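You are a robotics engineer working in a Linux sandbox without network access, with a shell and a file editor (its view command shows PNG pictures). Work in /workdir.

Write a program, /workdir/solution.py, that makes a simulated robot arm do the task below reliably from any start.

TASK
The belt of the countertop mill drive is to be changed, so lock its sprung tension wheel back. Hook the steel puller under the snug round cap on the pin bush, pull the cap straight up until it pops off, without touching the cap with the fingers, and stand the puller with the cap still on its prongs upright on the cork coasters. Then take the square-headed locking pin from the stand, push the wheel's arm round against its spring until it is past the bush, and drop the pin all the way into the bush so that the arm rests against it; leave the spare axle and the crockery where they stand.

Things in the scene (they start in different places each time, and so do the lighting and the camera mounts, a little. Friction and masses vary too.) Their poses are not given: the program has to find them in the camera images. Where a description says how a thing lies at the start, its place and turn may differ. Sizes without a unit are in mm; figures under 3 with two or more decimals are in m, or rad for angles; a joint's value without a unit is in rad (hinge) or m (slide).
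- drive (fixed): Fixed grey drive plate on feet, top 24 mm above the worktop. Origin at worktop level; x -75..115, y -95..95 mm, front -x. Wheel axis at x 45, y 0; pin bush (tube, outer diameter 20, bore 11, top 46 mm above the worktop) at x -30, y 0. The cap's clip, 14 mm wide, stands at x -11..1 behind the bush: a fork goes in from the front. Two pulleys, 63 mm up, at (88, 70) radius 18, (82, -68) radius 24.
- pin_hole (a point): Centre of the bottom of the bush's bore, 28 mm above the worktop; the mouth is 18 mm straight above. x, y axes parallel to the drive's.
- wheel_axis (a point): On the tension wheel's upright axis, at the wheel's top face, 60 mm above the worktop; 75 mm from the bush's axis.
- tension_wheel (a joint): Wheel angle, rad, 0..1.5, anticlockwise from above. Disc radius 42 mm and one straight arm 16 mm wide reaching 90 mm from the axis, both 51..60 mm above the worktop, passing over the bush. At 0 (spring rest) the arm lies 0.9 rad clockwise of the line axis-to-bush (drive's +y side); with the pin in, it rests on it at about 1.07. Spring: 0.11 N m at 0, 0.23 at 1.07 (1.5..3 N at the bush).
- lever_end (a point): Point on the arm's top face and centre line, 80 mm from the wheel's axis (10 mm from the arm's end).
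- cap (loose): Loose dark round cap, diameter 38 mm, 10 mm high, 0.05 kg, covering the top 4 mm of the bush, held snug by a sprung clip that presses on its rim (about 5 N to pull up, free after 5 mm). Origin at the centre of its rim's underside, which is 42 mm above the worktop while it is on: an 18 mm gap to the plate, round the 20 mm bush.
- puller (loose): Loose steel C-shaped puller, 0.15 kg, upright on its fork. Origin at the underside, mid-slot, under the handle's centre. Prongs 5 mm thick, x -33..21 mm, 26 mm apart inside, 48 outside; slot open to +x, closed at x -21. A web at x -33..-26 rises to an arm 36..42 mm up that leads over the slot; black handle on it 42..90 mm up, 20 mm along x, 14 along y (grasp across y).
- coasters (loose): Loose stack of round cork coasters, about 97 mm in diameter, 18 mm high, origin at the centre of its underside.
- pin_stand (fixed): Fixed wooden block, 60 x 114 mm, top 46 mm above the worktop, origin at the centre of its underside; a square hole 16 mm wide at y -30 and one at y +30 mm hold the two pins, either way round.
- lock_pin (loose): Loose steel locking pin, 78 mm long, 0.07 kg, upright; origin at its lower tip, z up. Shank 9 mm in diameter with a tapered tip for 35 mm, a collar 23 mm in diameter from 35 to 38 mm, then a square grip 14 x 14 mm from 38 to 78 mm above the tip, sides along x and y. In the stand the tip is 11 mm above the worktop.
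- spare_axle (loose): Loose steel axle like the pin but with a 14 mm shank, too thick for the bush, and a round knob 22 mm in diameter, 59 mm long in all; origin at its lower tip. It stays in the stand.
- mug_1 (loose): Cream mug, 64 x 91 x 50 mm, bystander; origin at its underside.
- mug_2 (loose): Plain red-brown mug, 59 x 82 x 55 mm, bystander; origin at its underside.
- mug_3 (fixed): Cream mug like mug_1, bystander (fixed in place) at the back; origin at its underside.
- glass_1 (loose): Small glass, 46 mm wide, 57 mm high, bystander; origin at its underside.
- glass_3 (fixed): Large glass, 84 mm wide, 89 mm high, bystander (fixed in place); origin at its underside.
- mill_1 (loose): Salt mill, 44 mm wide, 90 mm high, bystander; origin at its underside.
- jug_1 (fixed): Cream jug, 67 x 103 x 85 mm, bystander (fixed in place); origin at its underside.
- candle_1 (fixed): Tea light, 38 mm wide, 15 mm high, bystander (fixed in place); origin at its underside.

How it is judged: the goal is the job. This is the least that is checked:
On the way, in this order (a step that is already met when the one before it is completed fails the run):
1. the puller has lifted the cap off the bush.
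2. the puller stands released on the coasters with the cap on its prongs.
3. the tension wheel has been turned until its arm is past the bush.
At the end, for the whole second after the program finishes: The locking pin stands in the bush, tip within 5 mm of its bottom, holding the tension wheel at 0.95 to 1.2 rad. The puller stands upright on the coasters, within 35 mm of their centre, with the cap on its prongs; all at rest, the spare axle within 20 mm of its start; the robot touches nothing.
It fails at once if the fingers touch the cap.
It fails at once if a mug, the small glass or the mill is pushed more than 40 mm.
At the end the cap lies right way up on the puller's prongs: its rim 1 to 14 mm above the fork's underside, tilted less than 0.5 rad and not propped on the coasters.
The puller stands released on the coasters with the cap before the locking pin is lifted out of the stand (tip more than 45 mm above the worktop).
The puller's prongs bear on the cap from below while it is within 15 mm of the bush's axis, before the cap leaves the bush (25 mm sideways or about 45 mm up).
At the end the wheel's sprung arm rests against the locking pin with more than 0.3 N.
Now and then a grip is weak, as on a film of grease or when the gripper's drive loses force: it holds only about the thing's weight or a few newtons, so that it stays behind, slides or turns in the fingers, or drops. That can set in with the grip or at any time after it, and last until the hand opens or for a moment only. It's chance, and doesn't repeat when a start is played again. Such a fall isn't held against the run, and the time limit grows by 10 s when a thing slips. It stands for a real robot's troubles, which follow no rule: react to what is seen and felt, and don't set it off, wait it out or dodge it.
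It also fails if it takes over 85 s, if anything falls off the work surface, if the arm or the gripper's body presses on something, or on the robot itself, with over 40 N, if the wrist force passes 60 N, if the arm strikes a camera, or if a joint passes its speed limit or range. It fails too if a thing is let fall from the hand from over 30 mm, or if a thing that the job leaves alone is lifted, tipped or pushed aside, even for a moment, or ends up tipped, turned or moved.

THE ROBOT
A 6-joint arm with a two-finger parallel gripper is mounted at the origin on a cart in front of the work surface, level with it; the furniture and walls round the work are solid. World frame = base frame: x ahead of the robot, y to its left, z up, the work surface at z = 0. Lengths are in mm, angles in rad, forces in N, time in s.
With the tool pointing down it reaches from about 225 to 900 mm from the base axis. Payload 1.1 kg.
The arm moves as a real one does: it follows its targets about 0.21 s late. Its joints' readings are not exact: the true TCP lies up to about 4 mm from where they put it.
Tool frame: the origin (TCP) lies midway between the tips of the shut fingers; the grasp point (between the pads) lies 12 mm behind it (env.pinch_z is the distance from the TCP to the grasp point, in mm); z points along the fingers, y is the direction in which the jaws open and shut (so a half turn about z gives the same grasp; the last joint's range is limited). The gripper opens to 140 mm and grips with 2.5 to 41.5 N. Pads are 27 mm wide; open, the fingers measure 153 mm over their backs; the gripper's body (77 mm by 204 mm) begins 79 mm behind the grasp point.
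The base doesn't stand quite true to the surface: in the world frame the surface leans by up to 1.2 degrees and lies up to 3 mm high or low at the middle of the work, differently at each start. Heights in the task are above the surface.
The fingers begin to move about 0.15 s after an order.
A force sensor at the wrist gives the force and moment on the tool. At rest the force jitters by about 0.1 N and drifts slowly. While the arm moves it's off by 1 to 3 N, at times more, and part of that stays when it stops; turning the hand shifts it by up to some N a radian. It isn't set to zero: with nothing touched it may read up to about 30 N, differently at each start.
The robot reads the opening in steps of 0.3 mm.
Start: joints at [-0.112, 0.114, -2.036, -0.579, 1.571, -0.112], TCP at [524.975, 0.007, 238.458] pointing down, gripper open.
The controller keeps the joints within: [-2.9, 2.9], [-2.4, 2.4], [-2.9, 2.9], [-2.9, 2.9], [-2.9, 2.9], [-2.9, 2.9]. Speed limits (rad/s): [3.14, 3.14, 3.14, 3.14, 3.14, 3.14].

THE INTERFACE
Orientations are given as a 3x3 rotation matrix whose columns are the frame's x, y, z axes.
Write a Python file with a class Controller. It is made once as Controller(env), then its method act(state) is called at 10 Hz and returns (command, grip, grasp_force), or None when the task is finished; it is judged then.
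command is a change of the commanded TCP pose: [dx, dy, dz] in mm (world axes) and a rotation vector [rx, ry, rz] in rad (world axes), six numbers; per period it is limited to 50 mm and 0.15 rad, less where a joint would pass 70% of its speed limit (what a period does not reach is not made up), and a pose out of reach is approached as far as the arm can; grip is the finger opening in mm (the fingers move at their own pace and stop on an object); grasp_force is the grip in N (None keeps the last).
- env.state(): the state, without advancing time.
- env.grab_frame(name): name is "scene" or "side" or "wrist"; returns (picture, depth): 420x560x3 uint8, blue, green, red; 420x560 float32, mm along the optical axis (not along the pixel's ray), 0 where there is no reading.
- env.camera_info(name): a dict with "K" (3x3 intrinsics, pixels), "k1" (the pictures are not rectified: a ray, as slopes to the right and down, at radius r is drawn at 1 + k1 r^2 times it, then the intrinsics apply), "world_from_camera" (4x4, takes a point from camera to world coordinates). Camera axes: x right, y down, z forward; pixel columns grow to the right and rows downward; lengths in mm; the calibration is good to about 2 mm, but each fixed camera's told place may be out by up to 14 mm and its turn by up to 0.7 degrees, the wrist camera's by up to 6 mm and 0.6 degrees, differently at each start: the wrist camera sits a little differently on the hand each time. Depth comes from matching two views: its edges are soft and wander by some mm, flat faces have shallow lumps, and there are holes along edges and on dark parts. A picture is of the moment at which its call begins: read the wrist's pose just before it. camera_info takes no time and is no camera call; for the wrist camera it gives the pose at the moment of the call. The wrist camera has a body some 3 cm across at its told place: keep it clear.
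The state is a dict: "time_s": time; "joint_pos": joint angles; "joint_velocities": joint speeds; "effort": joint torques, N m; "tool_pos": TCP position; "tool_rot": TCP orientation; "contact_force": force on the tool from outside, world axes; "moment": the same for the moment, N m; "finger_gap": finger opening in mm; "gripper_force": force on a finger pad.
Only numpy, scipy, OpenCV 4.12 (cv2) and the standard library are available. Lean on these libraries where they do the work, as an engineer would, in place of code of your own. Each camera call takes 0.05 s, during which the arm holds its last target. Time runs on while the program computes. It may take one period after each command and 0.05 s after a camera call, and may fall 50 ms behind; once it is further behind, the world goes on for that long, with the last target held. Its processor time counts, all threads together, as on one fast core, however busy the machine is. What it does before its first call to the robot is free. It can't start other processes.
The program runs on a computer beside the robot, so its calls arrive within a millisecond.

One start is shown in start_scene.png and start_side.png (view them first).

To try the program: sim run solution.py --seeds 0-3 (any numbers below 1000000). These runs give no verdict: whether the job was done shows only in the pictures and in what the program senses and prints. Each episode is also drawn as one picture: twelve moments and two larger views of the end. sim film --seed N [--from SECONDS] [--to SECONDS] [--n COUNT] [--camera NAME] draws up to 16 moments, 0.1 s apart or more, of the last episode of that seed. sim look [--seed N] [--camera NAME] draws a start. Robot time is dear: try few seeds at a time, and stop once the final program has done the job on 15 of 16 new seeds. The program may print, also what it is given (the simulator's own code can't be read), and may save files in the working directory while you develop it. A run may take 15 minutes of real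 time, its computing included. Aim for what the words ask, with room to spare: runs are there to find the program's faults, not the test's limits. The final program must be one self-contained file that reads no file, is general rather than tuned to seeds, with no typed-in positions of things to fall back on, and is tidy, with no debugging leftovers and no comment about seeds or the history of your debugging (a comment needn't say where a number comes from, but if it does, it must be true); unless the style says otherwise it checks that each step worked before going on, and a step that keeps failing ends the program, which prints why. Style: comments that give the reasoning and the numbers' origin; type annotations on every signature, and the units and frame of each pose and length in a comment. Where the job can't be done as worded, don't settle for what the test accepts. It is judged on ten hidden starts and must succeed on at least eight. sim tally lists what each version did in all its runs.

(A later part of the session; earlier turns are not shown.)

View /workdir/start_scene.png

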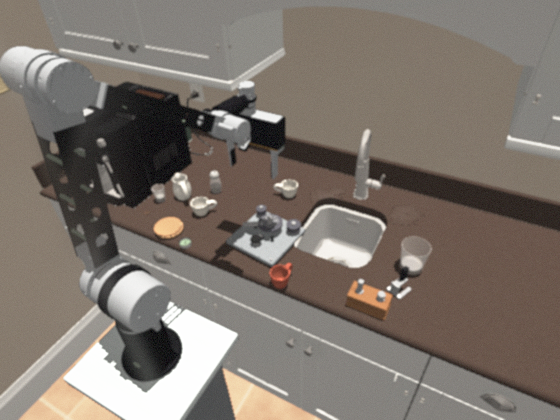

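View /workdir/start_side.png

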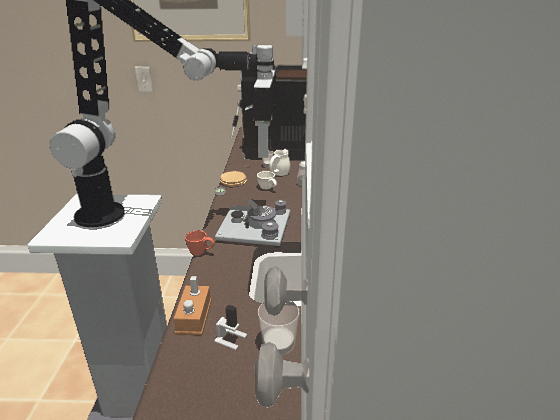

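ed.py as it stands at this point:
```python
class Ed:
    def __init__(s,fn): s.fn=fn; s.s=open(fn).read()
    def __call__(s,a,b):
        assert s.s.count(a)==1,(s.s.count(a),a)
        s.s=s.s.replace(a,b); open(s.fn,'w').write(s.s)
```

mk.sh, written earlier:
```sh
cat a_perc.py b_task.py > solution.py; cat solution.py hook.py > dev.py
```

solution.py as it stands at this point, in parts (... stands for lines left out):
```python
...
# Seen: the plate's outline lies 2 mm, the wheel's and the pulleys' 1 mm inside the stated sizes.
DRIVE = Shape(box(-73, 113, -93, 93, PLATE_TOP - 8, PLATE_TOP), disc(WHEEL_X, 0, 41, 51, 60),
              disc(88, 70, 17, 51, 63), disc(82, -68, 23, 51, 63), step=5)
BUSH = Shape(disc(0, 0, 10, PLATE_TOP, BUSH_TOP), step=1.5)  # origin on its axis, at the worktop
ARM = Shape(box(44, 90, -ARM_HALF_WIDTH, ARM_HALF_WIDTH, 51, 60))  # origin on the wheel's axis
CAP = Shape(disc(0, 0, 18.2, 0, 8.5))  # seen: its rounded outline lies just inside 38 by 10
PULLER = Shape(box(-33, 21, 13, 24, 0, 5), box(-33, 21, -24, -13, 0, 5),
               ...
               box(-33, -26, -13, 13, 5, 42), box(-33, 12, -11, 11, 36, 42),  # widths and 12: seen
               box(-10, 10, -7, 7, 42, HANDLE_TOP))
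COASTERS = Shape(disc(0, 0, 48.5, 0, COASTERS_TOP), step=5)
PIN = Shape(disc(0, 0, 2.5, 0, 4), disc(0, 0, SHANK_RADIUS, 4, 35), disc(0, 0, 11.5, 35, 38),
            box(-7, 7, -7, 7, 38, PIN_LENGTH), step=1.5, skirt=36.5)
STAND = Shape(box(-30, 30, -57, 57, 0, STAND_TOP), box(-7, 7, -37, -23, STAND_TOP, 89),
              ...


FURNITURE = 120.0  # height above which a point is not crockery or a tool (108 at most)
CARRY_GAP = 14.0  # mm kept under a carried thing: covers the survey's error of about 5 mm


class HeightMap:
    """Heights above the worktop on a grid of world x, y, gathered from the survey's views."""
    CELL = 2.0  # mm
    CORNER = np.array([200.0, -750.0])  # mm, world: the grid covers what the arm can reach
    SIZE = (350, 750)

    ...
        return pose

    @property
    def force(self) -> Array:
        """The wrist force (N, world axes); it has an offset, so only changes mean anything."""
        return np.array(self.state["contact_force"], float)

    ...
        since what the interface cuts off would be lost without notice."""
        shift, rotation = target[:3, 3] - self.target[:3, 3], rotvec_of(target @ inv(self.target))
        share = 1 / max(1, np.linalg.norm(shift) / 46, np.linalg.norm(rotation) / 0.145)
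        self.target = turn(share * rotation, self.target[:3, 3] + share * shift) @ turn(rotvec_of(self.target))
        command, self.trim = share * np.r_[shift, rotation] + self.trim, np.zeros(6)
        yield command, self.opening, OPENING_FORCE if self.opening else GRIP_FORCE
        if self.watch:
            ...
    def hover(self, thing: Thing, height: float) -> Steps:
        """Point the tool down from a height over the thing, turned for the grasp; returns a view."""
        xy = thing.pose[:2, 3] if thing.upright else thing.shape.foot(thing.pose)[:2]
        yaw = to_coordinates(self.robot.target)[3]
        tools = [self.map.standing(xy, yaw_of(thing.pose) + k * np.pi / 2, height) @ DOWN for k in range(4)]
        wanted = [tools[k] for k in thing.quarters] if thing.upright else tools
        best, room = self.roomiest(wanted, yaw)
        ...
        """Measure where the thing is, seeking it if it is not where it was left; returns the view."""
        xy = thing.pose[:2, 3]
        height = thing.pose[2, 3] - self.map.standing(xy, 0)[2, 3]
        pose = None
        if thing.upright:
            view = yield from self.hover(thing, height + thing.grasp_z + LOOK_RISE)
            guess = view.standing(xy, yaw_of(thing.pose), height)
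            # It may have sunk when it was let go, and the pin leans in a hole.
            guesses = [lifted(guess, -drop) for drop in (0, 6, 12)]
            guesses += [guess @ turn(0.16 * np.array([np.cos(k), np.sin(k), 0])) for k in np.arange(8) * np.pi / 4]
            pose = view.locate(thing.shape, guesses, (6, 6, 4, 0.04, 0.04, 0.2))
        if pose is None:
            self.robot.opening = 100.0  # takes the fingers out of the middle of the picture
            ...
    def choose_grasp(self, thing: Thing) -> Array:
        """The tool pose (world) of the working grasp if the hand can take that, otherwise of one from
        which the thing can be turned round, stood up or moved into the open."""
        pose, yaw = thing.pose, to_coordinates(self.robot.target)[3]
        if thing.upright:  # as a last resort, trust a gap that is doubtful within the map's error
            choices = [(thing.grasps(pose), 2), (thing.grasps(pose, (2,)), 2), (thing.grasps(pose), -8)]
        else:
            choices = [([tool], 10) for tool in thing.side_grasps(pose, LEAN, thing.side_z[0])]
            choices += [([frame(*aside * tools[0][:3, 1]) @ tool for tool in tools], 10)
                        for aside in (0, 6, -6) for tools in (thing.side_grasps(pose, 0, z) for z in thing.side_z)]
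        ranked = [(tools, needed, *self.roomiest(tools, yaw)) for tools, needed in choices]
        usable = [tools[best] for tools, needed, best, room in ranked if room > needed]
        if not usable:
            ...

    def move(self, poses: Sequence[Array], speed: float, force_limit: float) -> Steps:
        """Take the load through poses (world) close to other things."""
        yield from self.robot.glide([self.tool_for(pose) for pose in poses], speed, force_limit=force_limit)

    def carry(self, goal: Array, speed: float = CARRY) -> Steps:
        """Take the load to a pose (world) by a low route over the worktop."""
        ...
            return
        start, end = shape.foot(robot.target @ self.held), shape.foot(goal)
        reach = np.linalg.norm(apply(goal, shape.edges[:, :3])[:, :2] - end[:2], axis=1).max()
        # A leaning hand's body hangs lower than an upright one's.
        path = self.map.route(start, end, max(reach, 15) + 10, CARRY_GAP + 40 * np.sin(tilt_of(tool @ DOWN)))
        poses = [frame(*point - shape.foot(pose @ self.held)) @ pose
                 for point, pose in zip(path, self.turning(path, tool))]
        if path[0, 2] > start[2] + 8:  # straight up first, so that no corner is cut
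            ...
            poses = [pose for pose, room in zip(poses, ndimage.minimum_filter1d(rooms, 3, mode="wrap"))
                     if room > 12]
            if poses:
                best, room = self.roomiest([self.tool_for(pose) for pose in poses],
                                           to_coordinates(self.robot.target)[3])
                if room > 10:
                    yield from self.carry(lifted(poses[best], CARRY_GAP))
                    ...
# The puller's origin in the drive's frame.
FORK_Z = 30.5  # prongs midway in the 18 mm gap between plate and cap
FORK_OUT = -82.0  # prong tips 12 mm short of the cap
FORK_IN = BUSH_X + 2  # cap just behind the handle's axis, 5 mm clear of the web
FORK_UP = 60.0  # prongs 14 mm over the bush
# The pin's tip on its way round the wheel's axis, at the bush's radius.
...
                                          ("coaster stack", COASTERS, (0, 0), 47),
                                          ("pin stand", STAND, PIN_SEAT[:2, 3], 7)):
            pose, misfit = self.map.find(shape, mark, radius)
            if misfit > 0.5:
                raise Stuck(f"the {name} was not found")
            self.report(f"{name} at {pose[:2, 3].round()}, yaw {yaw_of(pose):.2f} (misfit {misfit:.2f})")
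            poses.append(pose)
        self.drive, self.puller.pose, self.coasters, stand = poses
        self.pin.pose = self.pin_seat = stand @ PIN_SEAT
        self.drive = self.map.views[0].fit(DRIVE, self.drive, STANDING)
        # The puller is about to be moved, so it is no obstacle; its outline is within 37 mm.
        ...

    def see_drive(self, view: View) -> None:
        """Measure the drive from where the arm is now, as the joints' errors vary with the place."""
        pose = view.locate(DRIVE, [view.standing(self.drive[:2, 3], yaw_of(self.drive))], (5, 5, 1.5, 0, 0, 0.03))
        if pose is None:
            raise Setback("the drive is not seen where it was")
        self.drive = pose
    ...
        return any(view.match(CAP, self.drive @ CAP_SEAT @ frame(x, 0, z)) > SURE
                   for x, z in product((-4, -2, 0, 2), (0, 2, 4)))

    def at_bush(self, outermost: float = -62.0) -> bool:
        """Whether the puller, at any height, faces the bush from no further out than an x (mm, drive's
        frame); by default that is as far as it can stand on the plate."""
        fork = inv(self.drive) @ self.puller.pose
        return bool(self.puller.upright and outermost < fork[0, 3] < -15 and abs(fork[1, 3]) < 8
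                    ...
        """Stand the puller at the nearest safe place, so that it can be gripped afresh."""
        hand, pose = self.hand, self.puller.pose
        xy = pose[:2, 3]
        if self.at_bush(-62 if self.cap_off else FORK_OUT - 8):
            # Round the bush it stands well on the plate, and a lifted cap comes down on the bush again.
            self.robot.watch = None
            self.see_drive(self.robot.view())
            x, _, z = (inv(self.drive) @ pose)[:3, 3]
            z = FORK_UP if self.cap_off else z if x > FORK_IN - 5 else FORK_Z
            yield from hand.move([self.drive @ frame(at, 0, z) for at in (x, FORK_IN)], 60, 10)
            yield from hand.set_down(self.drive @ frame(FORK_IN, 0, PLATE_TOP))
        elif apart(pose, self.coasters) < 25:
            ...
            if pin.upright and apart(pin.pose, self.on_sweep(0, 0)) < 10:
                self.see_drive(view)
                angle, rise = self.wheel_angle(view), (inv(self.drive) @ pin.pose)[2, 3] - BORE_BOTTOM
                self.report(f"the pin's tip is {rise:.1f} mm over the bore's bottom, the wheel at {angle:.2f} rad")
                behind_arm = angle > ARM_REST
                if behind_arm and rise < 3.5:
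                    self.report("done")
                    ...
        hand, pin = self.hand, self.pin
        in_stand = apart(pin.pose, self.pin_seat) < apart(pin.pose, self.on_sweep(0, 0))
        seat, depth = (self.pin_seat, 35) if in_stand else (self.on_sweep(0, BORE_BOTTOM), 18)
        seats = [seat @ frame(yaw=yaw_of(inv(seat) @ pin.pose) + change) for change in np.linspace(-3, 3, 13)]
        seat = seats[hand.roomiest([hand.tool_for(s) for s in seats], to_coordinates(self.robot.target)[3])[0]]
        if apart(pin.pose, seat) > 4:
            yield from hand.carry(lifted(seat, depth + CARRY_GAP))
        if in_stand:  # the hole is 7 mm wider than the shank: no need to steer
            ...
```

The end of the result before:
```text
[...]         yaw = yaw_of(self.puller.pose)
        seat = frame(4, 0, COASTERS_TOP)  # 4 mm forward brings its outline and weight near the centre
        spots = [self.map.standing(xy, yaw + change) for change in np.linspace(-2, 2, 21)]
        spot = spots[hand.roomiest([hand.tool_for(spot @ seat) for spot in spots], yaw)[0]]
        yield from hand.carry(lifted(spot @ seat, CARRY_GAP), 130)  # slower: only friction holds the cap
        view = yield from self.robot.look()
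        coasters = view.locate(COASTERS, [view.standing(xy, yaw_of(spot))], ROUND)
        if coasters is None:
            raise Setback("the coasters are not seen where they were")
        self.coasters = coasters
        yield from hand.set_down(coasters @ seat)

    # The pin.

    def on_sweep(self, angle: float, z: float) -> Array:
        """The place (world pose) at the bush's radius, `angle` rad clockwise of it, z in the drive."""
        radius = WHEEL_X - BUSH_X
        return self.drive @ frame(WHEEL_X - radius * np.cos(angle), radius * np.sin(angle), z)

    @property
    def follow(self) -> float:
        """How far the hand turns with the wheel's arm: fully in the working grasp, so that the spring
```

```bash
cd /workdir; python3 - <<'E'
from ed import Ed
r=Ed('b_task.py');a=Ed('a_perc.py')
a("BUSH = Shape(disc(0, 0, 10, PLATE_TOP, BUSH_TOP), step=1.5)  # origin on its axis, at the worktop\n","")
a("PIN = Shape(disc(0, 0, 2.5, 0, 4)","# The pin's first, thinner disc stands for its tapered tip.\nPIN = Shape(disc(0, 0, 2.5, 0, 4)")
a("the grid covers what the arm can reach","the grid spans x 200..900 and y -750..750")
r("""        self.target = turn(share * rotation, self.target[:3, 3] + share * shift) @ turn(rotvec_of(self.target))
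""","""        position = self.target[:3, 3] + share * shift
        self.target = turn(share * rotation, position) @ turn(rotvec_of(self.target))
""")
r("""            guesses += [guess @ turn(0.16 * np.array([np.cos(k), np.sin(k), 0])) for k in np.arange(8) * np.pi / 4]
""","""            guesses += [guess @ turn((0.16 * np.cos(way), 0.16 * np.sin(way), 0))
                        for way in np.arange(0, 2 * np.pi, np.pi / 4)]
""")
r("""            choices += [([frame(*aside * tools[0][:3, 1]) @ tool for tool in tools], 10)
                        for aside in (0, 6, -6) for tools in (thing.side_grasps(pose, 0, z) for z in thing.side_z)]
""","""            for aside, z in product((0, 6, -6), thing.side_z):  # off centre to miss what is beside it
                tools = thing.side_grasps(pose, 0, z)
                choices.append(([frame(*aside * tools[0][:3, 1]) @ tool for tool in tools], 10))
""")
r("""        pose = view.locate(DRIVE, [view.standing(self.drive[:2, 3], yaw_of(self.drive))], (5, 5, 1.5, 0, 0, 0.03))
""","""        guess = view.standing(self.drive[:2, 3], yaw_of(self.drive))
        pose = view.locate(DRIVE, [guess], (5, 5, 1.5, 0, 0, 0.03))
""")
r("""                self.report(f"the pin's tip is {rise:.1f} mm over the bore's bottom, the wheel at {angle:.2f} rad")
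""","""                self.report(f"pin in the bush, {rise:.1f} mm over its bottom; wheel at {angle:.2f} rad")
""")
r("""        seats = [seat @ frame(yaw=yaw_of(inv(seat) @ pin.pose) + change) for change in np.linspace(-3, 3, 13)]
        seat = seats[hand.roomiest([hand.tool_for(s) for s in seats], to_coordinates(self.robot.target)[3])[0]]
""","""        seats = [seat @ frame(yaw=yaw_of(inv(seat) @ pin.pose) + change) for change in np.linspace(-3, 3, 13)]
        seat = seats[hand.roomiest([hand.tool_for(seat) for seat in seats], self.robot.yaw)[0]]
""")
r('''    @property
    def force(self)''','''    @property
    def yaw(self) -> float:
        """The target's yaw (rad, world), counted as in to_coordinates."""
        return float(to_coordinates(self.target)[3])

    @property
    def force(self)''')
r.s=r.s.replace("to_coordinates(self.robot.target)[3])","self.robot.yaw)").replace("to_coordinates(self.robot.target)[3]\n","self.robot.yaw\n")
r("""for pose in poses],
                                           self.robot.yaw)""","""for pose in poses], self.robot.yaw)""")
r("""        # A leaning hand's body hangs lower than an upright one's.
        path = self.map.route(start, end, max(reach, 15) + 10, CARRY_GAP + 40 * np.sin(tilt_of(tool @ DOWN)))
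""","""        # The closed fingers reach 22 mm from the tool's axis; a leaning hand's body hangs lower.
        gap = CARRY_GAP + 40 * np.sin(tilt_of(tool @ DOWN))
        path = self.map.route(start, end, max(reach, 22) + CARRY_GAP, gap)
""")
a("# mm kept under a carried thing","# mm kept under and beside a carried thing")
r("""        if self.at_bush(-62 if self.cap_off else FORK_OUT - 8):""","""        if self.at_bush(FORK_ON_PLATE if self.cap_off else FORK_OUT - 8):""")
r('''outermost: float = -62.0) -> bool:
        """Whether the puller, at any height, faces the bush from no further out than an x (mm, drive's
        frame); by default that is as far as it can stand on the plate."""''','''outermost: float = FORK_ON_PLATE) -> bool:
        """Whether the puller, at any height, faces the bush from within an x (mm, drive's frame)."""''')
r("FORK_IN = BUSH_X","FORK_ON_PLATE = -62.0  # further out its weight is beyond the plate's edge\nFORK_IN = BUSH_X")
r("""            z = FORK_UP if self.cap_off else z if x > FORK_IN - 5 else FORK_Z
""","""            if x < FORK_IN - 5:  # the way in: over the bush with the cap, under the cap without
                z = FORK_UP if self.cap_off else FORK_Z
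""")
r("        self.pin.pose = self.pin_seat = stand @ PIN_SEAT","        self.pin.pose = self.pin_seat = stand @ PIN_SEAT")
r("            if misfit > 0.5:","            if misfit > 0.5:  # right finds score 0.15 to 0.4")
r('''        pose = None
        if thing.upright:''','''        pose = None
        if thing.upright:''')
E
sh mk.sh; awk 'length>110{print FNR": "$0}' solution.py; python3 - <<'E'
import ast,re
s=open('/workdir/solution.py').read();t=ast.parse(s)
for n in ast.walk(t):
    if isinstance(n,ast.FunctionDef):
        if n.returns is None or any(a.annotation is None and a.arg!='self' for a in n.args.args): print('unannotated',n.name)
        if len(re.findall(r'\b'+n.name+r'\b',s))<2: print('unused',n.name)
for n in set(re.findall(r'\b[A-Z][A-Z_]{2,}\b',s)):
    if len(re.findall(r'\b'+n+r'\b',s))<2: print('once',n)
E
sed -n '735,1050p' solution.py
```

```bash
cd /workdir; sed -n '1298,1420p' solution.py
```

```text
1359:         if not (self.swept and self.hand.load and self.robot.gap > 17.5 and pin[2, 3] > BUSH_TOP):  # the grip is 14 thick
unused act
once INTER_CUBIC
once MORPH_ELLIPSE
once MORPH_CLOSE
once BORDER_REPLICATE
once TCP
LOOK_RISE = 75.0  # mm over a grasp: the fingertips clear the thing's top by 35 mm or more
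RELEASE_GAP = 54.0  # the spring leans the released pin over by about 14 mm at its top
EMPTY_GAP = 7.0  # fingers closer than this hold nothing: the thinnest part is the 9 mm shank
LEAN = 0.87  # rad: half the turn that stands a fallen thing up; the hand leans so before and after
# Doubts (see View.fit).
STANDING = (6, 6, 1.5, 0, 0, 0.2)
LOOSE = (5, 5, 5, 0.12, 0.12, 0.2)
ROUND = (6, 6, 1.5, 0, 0, 0)


@dataclass
class Thing:
    """Something the robot picks up."""
    name: str
    shape: Shape
    grasp_z: float  # mm, own frame: the fingertips in the working grasp, from above
    side_z: tuple[float, ...]  # mm, own frame: where it can be gripped when it lies, best first
    quarters: tuple[int, ...]  # quarter turns of the working grasp that are as good as it
    rests: tuple[Array, ...]  # the ways it can lie, as rotations in a level frame
    pose: Array  # last known, world

    @property
    def upright(self) -> bool:
        """Whether it stands, as opposed to having fallen over."""
        return tilt_of(self.pose) < 0.5

    def grasps(self, pose: Array, quarters: Sequence[int] = ()) -> list[Array]:
        """Tool poses (world) that grip it from above when it stands at `pose`."""
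        return [pose @ frame(0, 0, self.grasp_z, k * np.pi / 2) @ DOWN for k in quarters or self.quarters]

    def side_grasps(self, pose: Array, lean: float, z: float) -> list[Array]:
        """Tool poses (world) that grip it at its own `z` when it lies at `pose`, the hand leaning
        over its top end. The first has the camera on the upper side, from where it sees more."""
        centre = apply(pose, np.array([0, 0, z]))
        # Go 8 mm past its axis, unless the pads' low corners would come within 3 mm of the floor.
        spare = centre[2] - self.shape.foot(pose)[2] - 3 - PAD_FRONT * np.sin(lean)
        tool = (frame(*centre, np.arctan2(-pose[1, 2], -pose[0, 2])) @ turn((0, -lean, 0)) @ DOWN
                @ frame(z=min(8, spare / np.cos(lean))))
        return [tool, tool @ frame(yaw=np.pi)]


class Handler:
    """Finds, picks up, carries and puts down things, and watches the grip all the while."""

    def __init__(self, robot: Robot, height_map: HeightMap) -> None:
        self.robot, self.map = robot, height_map
        self.load: Thing | None = None
        self.misses = 0  # failed grasps in a row; each try on a fallen thing takes another grasp
        self.held = np.eye(4)  # the load's pose in the tool's frame, averaged over the last pictures
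        self.sound_hold = np.eye(4)  # the same when the watch began
        self.sound_force = GRIP_FORCE  # the pad force then

    def tool_for(self, pose: Array) -> Array:
        """The tool pose that brings the load to a pose (both world)."""
        return pose @ inv(self.held)

    def roomiest(self, tools: Sequence[Array], yaw: float) -> tuple[int, float]:
        """The index and room (mm) of the best tool pose; between equals, the one nearest the yaw."""
        rooms = self.map.room(tools)
        turns = np.abs([to_coordinates(tool)[3] - yaw for tool in tools])
        best = int(np.argmax(rooms - 3 * turns))
        return best, float(rooms[best])

    def turning(self, path: Array, goal: Array) -> list[Array]:
        """Tool poses along world points (n, 3) that turn to the goal's attitude where there is room."""
        share = np.cumsum(np.where(self.map.cramped(path[:, :2]), 1e-3, 1.0))
        first, last = to_coordinates(self.robot.target)[3:], to_coordinates(goal)[3:]
        return [from_coordinates(np.r_[point, first + (last - first) * part])
                for point, part in zip(path, share / share[-1])]

    def travel(self, goal: Array, height: float = TRAVEL_HEIGHT, speed: float = FAST) -> Steps:
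        """Take the tool to a pose (world) over the top of everything, at least `height` mm up."""
        robot = self.robot
        ends = [np.r_[p[:2, 3], max(p[2, 3], self.map.standing(p[:2, 3], 0, height)[2, 3])]
                for p in (robot.target, goal)]
        if apart(robot.target, goal) < 15 and np.linalg.norm(rotvec_of(goal @ inv(robot.target))) < 0.3:
            yield from robot.glide([goal], NEAR)
        else:
            rise = lifted(robot.target, ends[0][2] - robot.target[2, 3])
            yield from robot.glide([rise, *self.turning(np.linspace(*ends, 30), goal), goal], speed, 0.4)

    def hover(self, thing: Thing, height: float) -> Steps:
        """Point the tool down from a height over the thing, turned for the grasp; returns a view."""
        xy = thing.pose[:2, 3] if thing.upright else thing.shape.foot(thing.pose)[:2]
        yaw = self.robot.yaw
        tools = [self.map.standing(xy, yaw_of(thing.pose) + k * np.pi / 2, height) @ DOWN for k in range(4)]
        wanted = [tools[k] for k in thing.quarters] if thing.upright else tools
        best, room = self.roomiest(wanted, yaw)
        yield from self.travel(wanted[best] if room > 0 else tools[self.roomiest(tools, yaw)[0]])
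        return (yield from self.robot.look())

    def inspect(self, thing: Thing) -> Steps:
        """Measure where the thing is, seeking it if it is not where it was left; returns the view."""
        xy = thing.pose[:2, 3]
        height = thing.pose[2, 3] - self.map.standing(xy, 0)[2, 3]
        pose = None
        if thing.upright:
            view = yield from self.hover(thing, height + thing.grasp_z + LOOK_RISE)
            guess = view.standing(xy, yaw_of(thing.pose), height)
            # It may have sunk when it was let go, and the pin leans in a hole.
            guesses = [lifted(guess, -drop) for drop in (0, 6, 12)]
            guesses += [guess @ turn((0.16 * np.cos(way), 0.16 * np.sin(way), 0))
                        for way in np.arange(0, 2 * np.pi, np.pi / 4)]
            pose = view.locate(thing.shape, guesses, (6, 6, 4, 0.04, 0.04, 0.2))
        if pose is None:
            self.robot.opening = 100.0  # takes the fingers out of the middle of the picture
            view = yield from self.hover(thing, 185)
            pose = self.seek(thing, view)
        self.robot.opening = READY_GAP
        thing.pose = pose
        return view

    def seek(self, thing: Thing, view: View) -> Array:
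        """The pose of a thing that has fallen: try every way it can lie on whatever is new."""
        shape, found = thing.shape, []
        for heap in self.map.newcomers(view, thing.pose[:2, 3])[:3]:
            points = thin(heap, 200).astype(float)
            points[:, 2] += points[:, :2] @ view.plane[:2] + view.plane[2]
            guesses = []
            for rest in thing.rests:  # put the middle of what faces upwards on the heap's middle
                upward = apply(rest, shape.faces[shape.faces[:, 3:] @ rest[2, :3] > 0.5, :3])
                upward = upward[upward[:, 2] > shape.foot(rest)[2] + 6]
                guesses += [frame(*points.mean(0), yaw) @ frame(*-upward.mean(0)) @ rest
                            for yaw in np.arange(0, 2 * np.pi, np.pi / 12)]
            guesses.sort(key=lambda g: np.minimum(np.abs(shape.distance(apply(inv(g), points))), 10).mean())
            for guess in guesses[:5]:
                pose = view.fit(shape, view.fit(shape, guess, (8, 8, 8, 0.25, 0.25, 0.25)), LOOSE)
                explained = np.mean(np.abs(shape.distance(apply(inv(pose), points))) < 2.5)
                found.append((view.match(shape, pose) * explained, pose))
            if max(score for score, _ in found) > SURE:
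                break
        score, pose = max(found, key=lambda entry: entry[0], default=(0, None))
        if score < SURE ** 2:
            raise Stuck(f"the {thing.name} is lost")
        return pose

    def choose_grasp(self, thing: Thing) -> Array:
        """The tool pose (world) of the working grasp if the hand can take that, otherwise of one from
        which the thing can be turned round, stood up or moved into the open."""
        pose, yaw = thing.pose, self.robot.yaw
        if thing.upright:  # as a last resort, trust a gap that is doubtful within the map's error
            choices = [(thing.grasps(pose), 2), (thing.grasps(pose, (2,)), 2), (thing.grasps(pose), -8)]
        else:
            choices = [([tool], 10) for tool in thing.side_grasps(pose, LEAN, thing.side_z[0])]
            for aside, z in product((0, 6, -6), thing.side_z):  # off centre to miss what is beside it
                tools = thing.side_grasps(pose, 0, z)
                choices.append(([frame(*aside * tools[0][:3, 1]) @ tool for tool in tools], 10))
        ranked = [(tools, needed, *self.roomiest(tools, yaw)) for tools, needed in choices]
        usable = [tools[best] for tools, needed, best, room in ranked if room > needed]
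        if not usable:
            raise Stuck(f"there is no room for the hand at the {thing.name}")
        return usable[0 if thing.upright else self.misses % len(usable)]

    def pick(self, thing: Thing) -> Steps:
        """Grip the thing where it was last seen and start watching the grip."""
        robot = self.robot
        tool = self.choose_grasp(thing)
        self.misses += 1
        if not thing.upright or np.linalg.norm(rotvec_of(tool @ inv(robot.target))) > 0.4:
            yield from self.travel(lifted(tool, LOOK_RISE))
            yield from robot.settle()
        if thing.upright:
            yield from robot.glide([lifted(tool, 55), lifted(tool, 8)], NEAR, force_limit=12)
            yield from robot.glide([tool], 40, 0.1, force_limit=12)
        else:
            yield from self.reach_down(thing, tool)
        yield from robot.settle()
        yield from robot.grip(0)
        self.load, self.held = thing, inv(robot.tool) @ thing.pose
        self.held[1, 3] = 0  # the jaws have centred it
        if not self.find_load(robot.view()):
            raise Setback(f"the fingers missed the {thing.name}")
        self.misses = 0
        self.begin_watch(GRIP_FORCE)

    def reach_down(self, thing: Thing, tool: Array) -> Steps:
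        """Go down to a grasp (world) that has the fingertips just over the floor."""
        robot = self.robot
        # Turning the hand changes the joints' error by some mm, so measure again from close by.
        yield from robot.glide([lifted(tool, 38)], NEAR, force_limit=12)
        pose = (yield from robot.look()).locate(thing.shape, [thing.pose], (4, 4, 4, 0.03, 0.03, 0.03))
        if pose is not None:
            tool = frame(*(pose @ inv(thing.pose) @ tool - tool)[:3, 3]) @ tool
            thing.pose = pose
        yield from robot.glide([lifted(tool, 33), lifted(tool, 5)], 25, force_limit=5)
        yield from robot.settle()
        try:
            yield from robot.glide([tool], 7, 0.1, force_limit=3)
        except Setback:  # the floor: stay just off it
            yield from robot.step(lifted(robot.tool, 1))

    def hold_doubt(self) -> Array:
        """The load's doubt (see View.fit): the pads leave it free only in their own plane."""
        closing = np.abs(self.held[1, :3])  # the jaws' direction in the load's frame
        return np.r_[4 - 3 * closing, 0.015 + 0.06 * closing]

    def find_load(self, view: View) -> bool:
        """Measure the load anew, however it has slid or turned; returns whether it is still held."""
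        shape = self.load.shape
        if view.gap < EMPTY_GAP:
            return False
        pose = view.locate(shape, [view.tool @ self.held], self.hold_doubt(), sure=0.75)
        if pose is None:  # it slides downwards and swings about the grasp point
            pivot, down = frame(z=-12), -view.tool[2, :3]  # tool frame
            holds = [pivot @ turn((0, angle, 0)) @ inv(pivot) @ frame(*slide * down) @ self.held
                     for slide, angle in product(range(-6, 37, 6), np.linspace(-1.05, 1.05, 15))]
            # Only poses with the thing between the pads and nothing of it under the worktop can be.
            pads = grid((-10, 0, 10), (0,), (-3, -15, -30))
            guesses = [view.tool @ hold for hold in holds if shape.distance(apply(inv(hold), pads)).min() < 1
                       and view.heights(shape.foot(view.tool @ hold)) > -4]
            pose = view.locate(shape, guesses, self.hold_doubt())
        if pose is not None:
            self.load.pose, self.held = pose, inv(view.tool) @ pose
        return pose is not None

    def begin_watch(self, pad_force: float) -> None:
        """From now on, raise a Setback when the grip falls short of the present one."""
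        self.sound_hold, self.sound_force = self.held, pad_force
        self.robot.watch = self.watch

    def slipped(self, held: Array) -> bool:
        """Whether a pose in the tool's frame is off the sound one by more than the fit's scatter."""
        change = held @ inv(self.sound_hold)  # tool frame, so its shift is that at the fingertips
        scatter = 1 if tilt_of(held @ DOWN) < 0.5 else 2  # a thing gripped askew is less well seen
        return bool(np.linalg.norm(change[:3, 3]) > 3 * scatter
                    or np.linalg.norm(rotvec_of(change)) > 0.07 * scatter)

    def weakened(self) -> bool:
        """Whether the pad force has fallen."""
        return self.robot.state["gripper_force"] < 0.6 * self.sound_force

    def watch(self) -> None:
        """Check the grip by feel and by sight, and refine where the load sits in it."""
        thing = self.load
        if self.weakened() or self.robot.gap < EMPTY_GAP:
            raise Setback(f"the grip on the {thing.name} has weakened")
        view = self.robot.view()
        pose = view.fit(thing.shape, view.tool @ self.held, self.hold_doubt())
        if view.match(thing.shape, pose) < SURE or self.slipped(inv(view.tool) @ pose):
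            raise Setback(f"the {thing.name} has moved in the fingers")
        change = inv(view.tool @ self.held) @ pose
        self.held = self.held @ turn(0.3 * rotvec_of(change), 0.3 * change[:3, 3])
        thing.pose = view.tool @ self.held

    def take_stock(self) -> Steps:
        """After a Setback: stop and see what is in the hand. Returns whether the grip has given way
        on something still held; an empty hand is opened and raised."""
        robot, weakened = self.robot, self.weakened()
        robot.watch = None
        yield from robot.halt()
        if self.load is None or not self.find_load(robot.view()):
            if self.load is None or robot.gap < EMPTY_GAP:
                self.load = None
                yield from robot.glide([lifted(robot.target, LOOK_RISE)], 200)
                robot.opening = RELEASE_GAP
            else:
                yield from self.release()
            return False
        failing = weakened or self.weakened() or self.slipped(self.held)
        self.begin_watch(robot.state["gripper_force"])
        return failing

    def move(self, poses: Sequence[Array], speed: float, force_limit: float) -> Steps:
        """Take the load through poses (world) close to other things."""
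        yield from self.robot.glide([self.tool_for(pose) for pose in poses], speed, force_limit=force_limit)

    def carry(self, goal: Array, speed: float = CARRY) -> Steps:
        """Take the load to a pose (world) by a low route over the worktop."""
        robot, shape, tool = self.robot, self.load.shape, self.tool_for(goal)
        if abs(tilt_of(goal) - tilt_of(robot.target @ self.held)) > 0.5:
            # Standing a thing up swings it and the hand about, so that is done above everything.
            yield from self.travel(tool, TRAVEL_HEIGHT + 45, speed)
            return
        start, end = shape.foot(robot.target @ self.held), shape.foot(goal)
        reach = np.linalg.norm(apply(goal, shape.edges[:, :3])[:, :2] - end[:2], axis=1).max()
        # The closed fingers reach 22 mm from the tool's axis; a leaning hand's body hangs lower.
        gap = CARRY_GAP + 40 * np.sin(tilt_of(tool @ DOWN))
        path = self.map.route(start, end, max(reach, 22) + CARRY_GAP, gap)
        poses = [frame(*point - shape.foot(pose @ self.held)) @ pose
                 for point, pose in zip(path, self.turning(path, tool))]
        if path[0, 2] > start[2] + 8:  # straight up first, so that no corner is cut
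            yield from robot.glide([lifted(robot.target, path[0, 2] - start[2])], 70, force_limit=15)
        yield from robot.glide(poses, speed, 0.45, force_limit=15)

    def lower(self, goal: Array, force_limit: float, steer_above: float = 0.0) -> Steps:
        """Lower the load slowly onto a pose (world) until it pushes back with the limit (N).

        The arm yields about 1 mm per newton sideways, so down to `steer_above` (mm over the goal) the
        measured place is steered onto the goal's vertical. Returns how far above the goal it stopped.
        """
        robot, start = self.robot, self.robot.force
        aim = (robot.target @ self.held)[:3, 3] - goal[:3, 3]  # world, from the goal
        for tick in range(60):
            off = (robot.tool @ self.held)[:3, 3] - goal[:3, 3]
            if (robot.force - start)[2] > force_limit or aim[2] < -5:
                break
            steering = off[2] > steer_above
            if steering:
                aim[:2] = np.clip(aim[:2] - 2.2 * robot.period * off[:2], -8, 8)
            if not steering or np.linalg.norm(off[:2]) < 0.6 or tick > 12:
                aim[2] -= (11 if aim[2] > 2.5 else 5) * robot.period
            yield from robot.step(self.tool_for(frame(*aim) @ goal))
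        # Take the pressure off again, which the lag has let grow.
        yield from robot.step(lifted(robot.target, robot.tool[2, 3] - robot.target[2, 3]))
        return float(off[2])

    def release(self) -> Steps:
        """Open the fingers and rise clear."""
        robot = self.robot
        robot.watch, self.load = None, None
        for opening in robot.gap + np.array([4, 10, 18]):  # gently, lest the spring fling the pin
            robot.opening = opening
            yield from robot.step(robot.target)
        yield from robot.grip(RELEASE_GAP)
        yield from robot.glide([lifted(robot.target, LOOK_RISE)], 200)
```

```text
        self.coasters = coasters
        yield from hand.set_down(coasters @ seat)

    # The pin.

    def on_sweep(self, angle: float, z: float) -> Array:
        """The place (world pose) at the bush's radius, `angle` rad clockwise of it, z in the drive."""
        radius = WHEEL_X - BUSH_X
        return self.drive @ frame(WHEEL_X - radius * np.cos(angle), radius * np.sin(angle), z)

    @property
    def follow(self) -> float:
        """How far the hand turns with the wheel's arm: fully in the working grasp, so that the spring
        pushes the pin against a pad and cannot twist it; a leaning hand has no room for that."""
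        return float(tilt_of(self.hand.held @ DOWN) < 0.4)

    def wheel_angle(self, view: View) -> float:
        """The tension wheel's angle (rad) in a view of the drive."""
        angles = np.arange(-0.1, 1.6, 0.02)
        scores = np.array([view.match(ARM, self.drive @ frame(WHEEL_X, 0, 0, np.pi - ARM_REST + angle))
                           for angle in angles])
        return float(angles[scores > 0.9 * scores.max()].mean()) if scores.max() > SURE else np.nan

    def pin_round(self, failing: bool) -> Steps:
        """One round of locking the wheel with the pin; returns True on finding that done."""
        hand, pin = self.hand, self.pin
        behind_arm = False
        if hand.load is None:
            self.swept = False
            view = yield from hand.inspect(pin)
            if pin.upright and apart(pin.pose, self.on_sweep(0, 0)) < 10:
                self.see_drive(view)
                angle, rise = self.wheel_angle(view), (inv(self.drive) @ pin.pose)[2, 3] - BORE_BOTTOM
                self.report(f"pin in the bush, {rise:.1f} mm over its bottom; wheel at {angle:.2f} rad")
                behind_arm = angle > ARM_REST
                if behind_arm and rise < 3.5:
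                    self.report("done")
                    return True
            elif tilt_of(pin.pose) < 0.08 and apart(pin.pose, self.pin_seat) < 15:
                self.pin_seat = pin.pose
            yield from hand.pick(pin)
        if abs(hand.held[2, 2]) < 0.4:  # across the fingers: it can only be laid down again
            self.report("laying the pin where the hand can lean over it")
            yield from hand.set_aside(stand_up=False)
            return False
        x, y, z = (inv(self.drive) @ pin.pose)[:3, 3]
        angle = np.arctan2(y, WHEEL_X - x)
        sweeping = (pin.upright and abs(np.hypot(y, WHEEL_X - x) - (WHEEL_X - BUSH_X)) < 10
                    and SWEEP_END - 0.1 < angle < SWEEP_START + 0.1 and z < 58 and self.swept)
        if behind_arm or sweeping:  # with the spring on the pin, the way on is the shortest
            yield from self.lock_wheel(angle)
        elif failing:
            yield from self.put_pin_down()
        else:
            yield from self.lock_wheel(None)
        return False

    def ease_off(self) -> Steps:
        """If the spring has prised a weak grip open, let the arm back, so that the pin comes straight
        again and is not flung out. Returns whether that was done."""
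        pin = inv(self.drive) @ self.pin.pose
        if not (self.swept and self.hand.load and self.robot.gap > 17.5 and pin[2, 3] > BUSH_TOP):  # the grip is 14 thick
            return False
        self.robot.watch, self.swept = None, False
        angle, yaw = np.arctan2(pin[1, 3], WHEEL_X - pin[0, 3]), yaw_of(pin)
        yield from self.hand.move([self.on_sweep(at, SWEEP_Z) @ frame(yaw=yaw + self.follow * (angle - at))
                                   for at in np.linspace(angle, SWEEP_START, 20)], 60, np.inf)
        return True

    def put_pin_down(self) -> Steps:
        """Stand the pin in the nearer of its hole and the bush, so that it can be gripped afresh."""
        hand, pin = self.hand, self.pin
        in_stand = apart(pin.pose, self.pin_seat) < apart(pin.pose, self.on_sweep(0, 0))
        seat, depth = (self.pin_seat, 35) if in_stand else (self.on_sweep(0, BORE_BOTTOM), 18)
        seats = [seat @ frame(yaw=yaw_of(inv(seat) @ pin.pose) + change) for change in np.linspace(-3, 3, 13)]
        seat = seats[hand.roomiest([hand.tool_for(seat) for seat in seats], self.robot.yaw)[0]]
        if apart(pin.pose, seat) > 4:
            yield from hand.carry(lifted(seat, depth + CARRY_GAP))
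        if in_stand:  # the hole is 7 mm wider than the shank: no need to steer
            yield from hand.set_down(seat)
        else:
            self.see_drive((yield from self.robot.look()))
            yield from self.insert_pin(yaw_of(inv(self.drive) @ seat))

    def lock_wheel(self, angle: float | None) -> Steps:
        """Push the arm round with the pin's shank, from `angle` if that is under way, and set the pin."""
        robot, hand, follow = self.robot, self.hand, self.follow
        if angle is None:
            yaws = np.arange(0, 2 * np.pi, np.pi / 4)
            rooms = [self.map.room([hand.tool_for(self.on_sweep(at, z) @ frame(yaw=yaw - follow * at))
                                    for yaw in yaws]) for at, z in ((SWEEP_START, SWEEP_Z), (0, BORE_BOTTOM))]
            turns = np.abs([wrap(yaw_of(hand.tool_for(frame(yaw=yaw)) @ DOWN)) for yaw in yaws])
            yaw = yaws[np.argmax(np.minimum(np.min(rooms, 0), 20) - 3 * turns)]
            angle, aim = SWEEP_START, frame(yaw=yaw - follow * SWEEP_START)
            self.swept = False
            yield from hand.carry(self.on_sweep(angle, 76) @ aim)
            self.see_drive((yield from robot.look()))
            self.swept = True
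            yield from hand.move([self.on_sweep(angle, SWEEP_Z) @ aim], 60, 8)
        else:
            yaw = yaw_of(inv(self.drive) @ self.pin.pose) + follow * max(angle, 0)
        if abs(angle) > 0.06:
            yield from hand.move([self.on_sweep(at, SWEEP_Z) @ frame(yaw=yaw - follow * max(at, 0))
                                  for at in np.linspace(angle, SWEEP_END, 20)], 60, 15)
            self.see_drive((yield from robot.look(free=False)))
        yield from self.insert_pin(yaw)

    def insert_pin(self, yaw: float) -> Steps:
        """Lower the pin, turned by `yaw` in the drive's frame, to the bottom of the bore and let go."""
        hand, depth = self.hand, BUSH_TOP - BORE_BOTTOM
        # If the tip lands on the rim, try round about, in steps that its taper can bridge.
        for x, y in ((0, 0), (2, 0), (-2, 0), (0, 2), (0, -2)):
            seat = self.on_sweep(0, BORE_BOTTOM) @ frame(x, y, 0, yaw)
            if (inv(seat) @ self.pin.pose)[2, 3] > depth - 5:
                yield from hand.move([seat @ frame(z=depth + 3)], 30, 25)
                yield from self.robot.settle(free=False)
            left = yield from hand.lower(seat, 5, steer_above=depth - 1)
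            if left < 3:
                self.pin.pose = seat
                yield from hand.release()
                return
            self.report(f"the pin stopped {left:.1f} mm short")
        raise Setback("the pin does not go into the bush")
```

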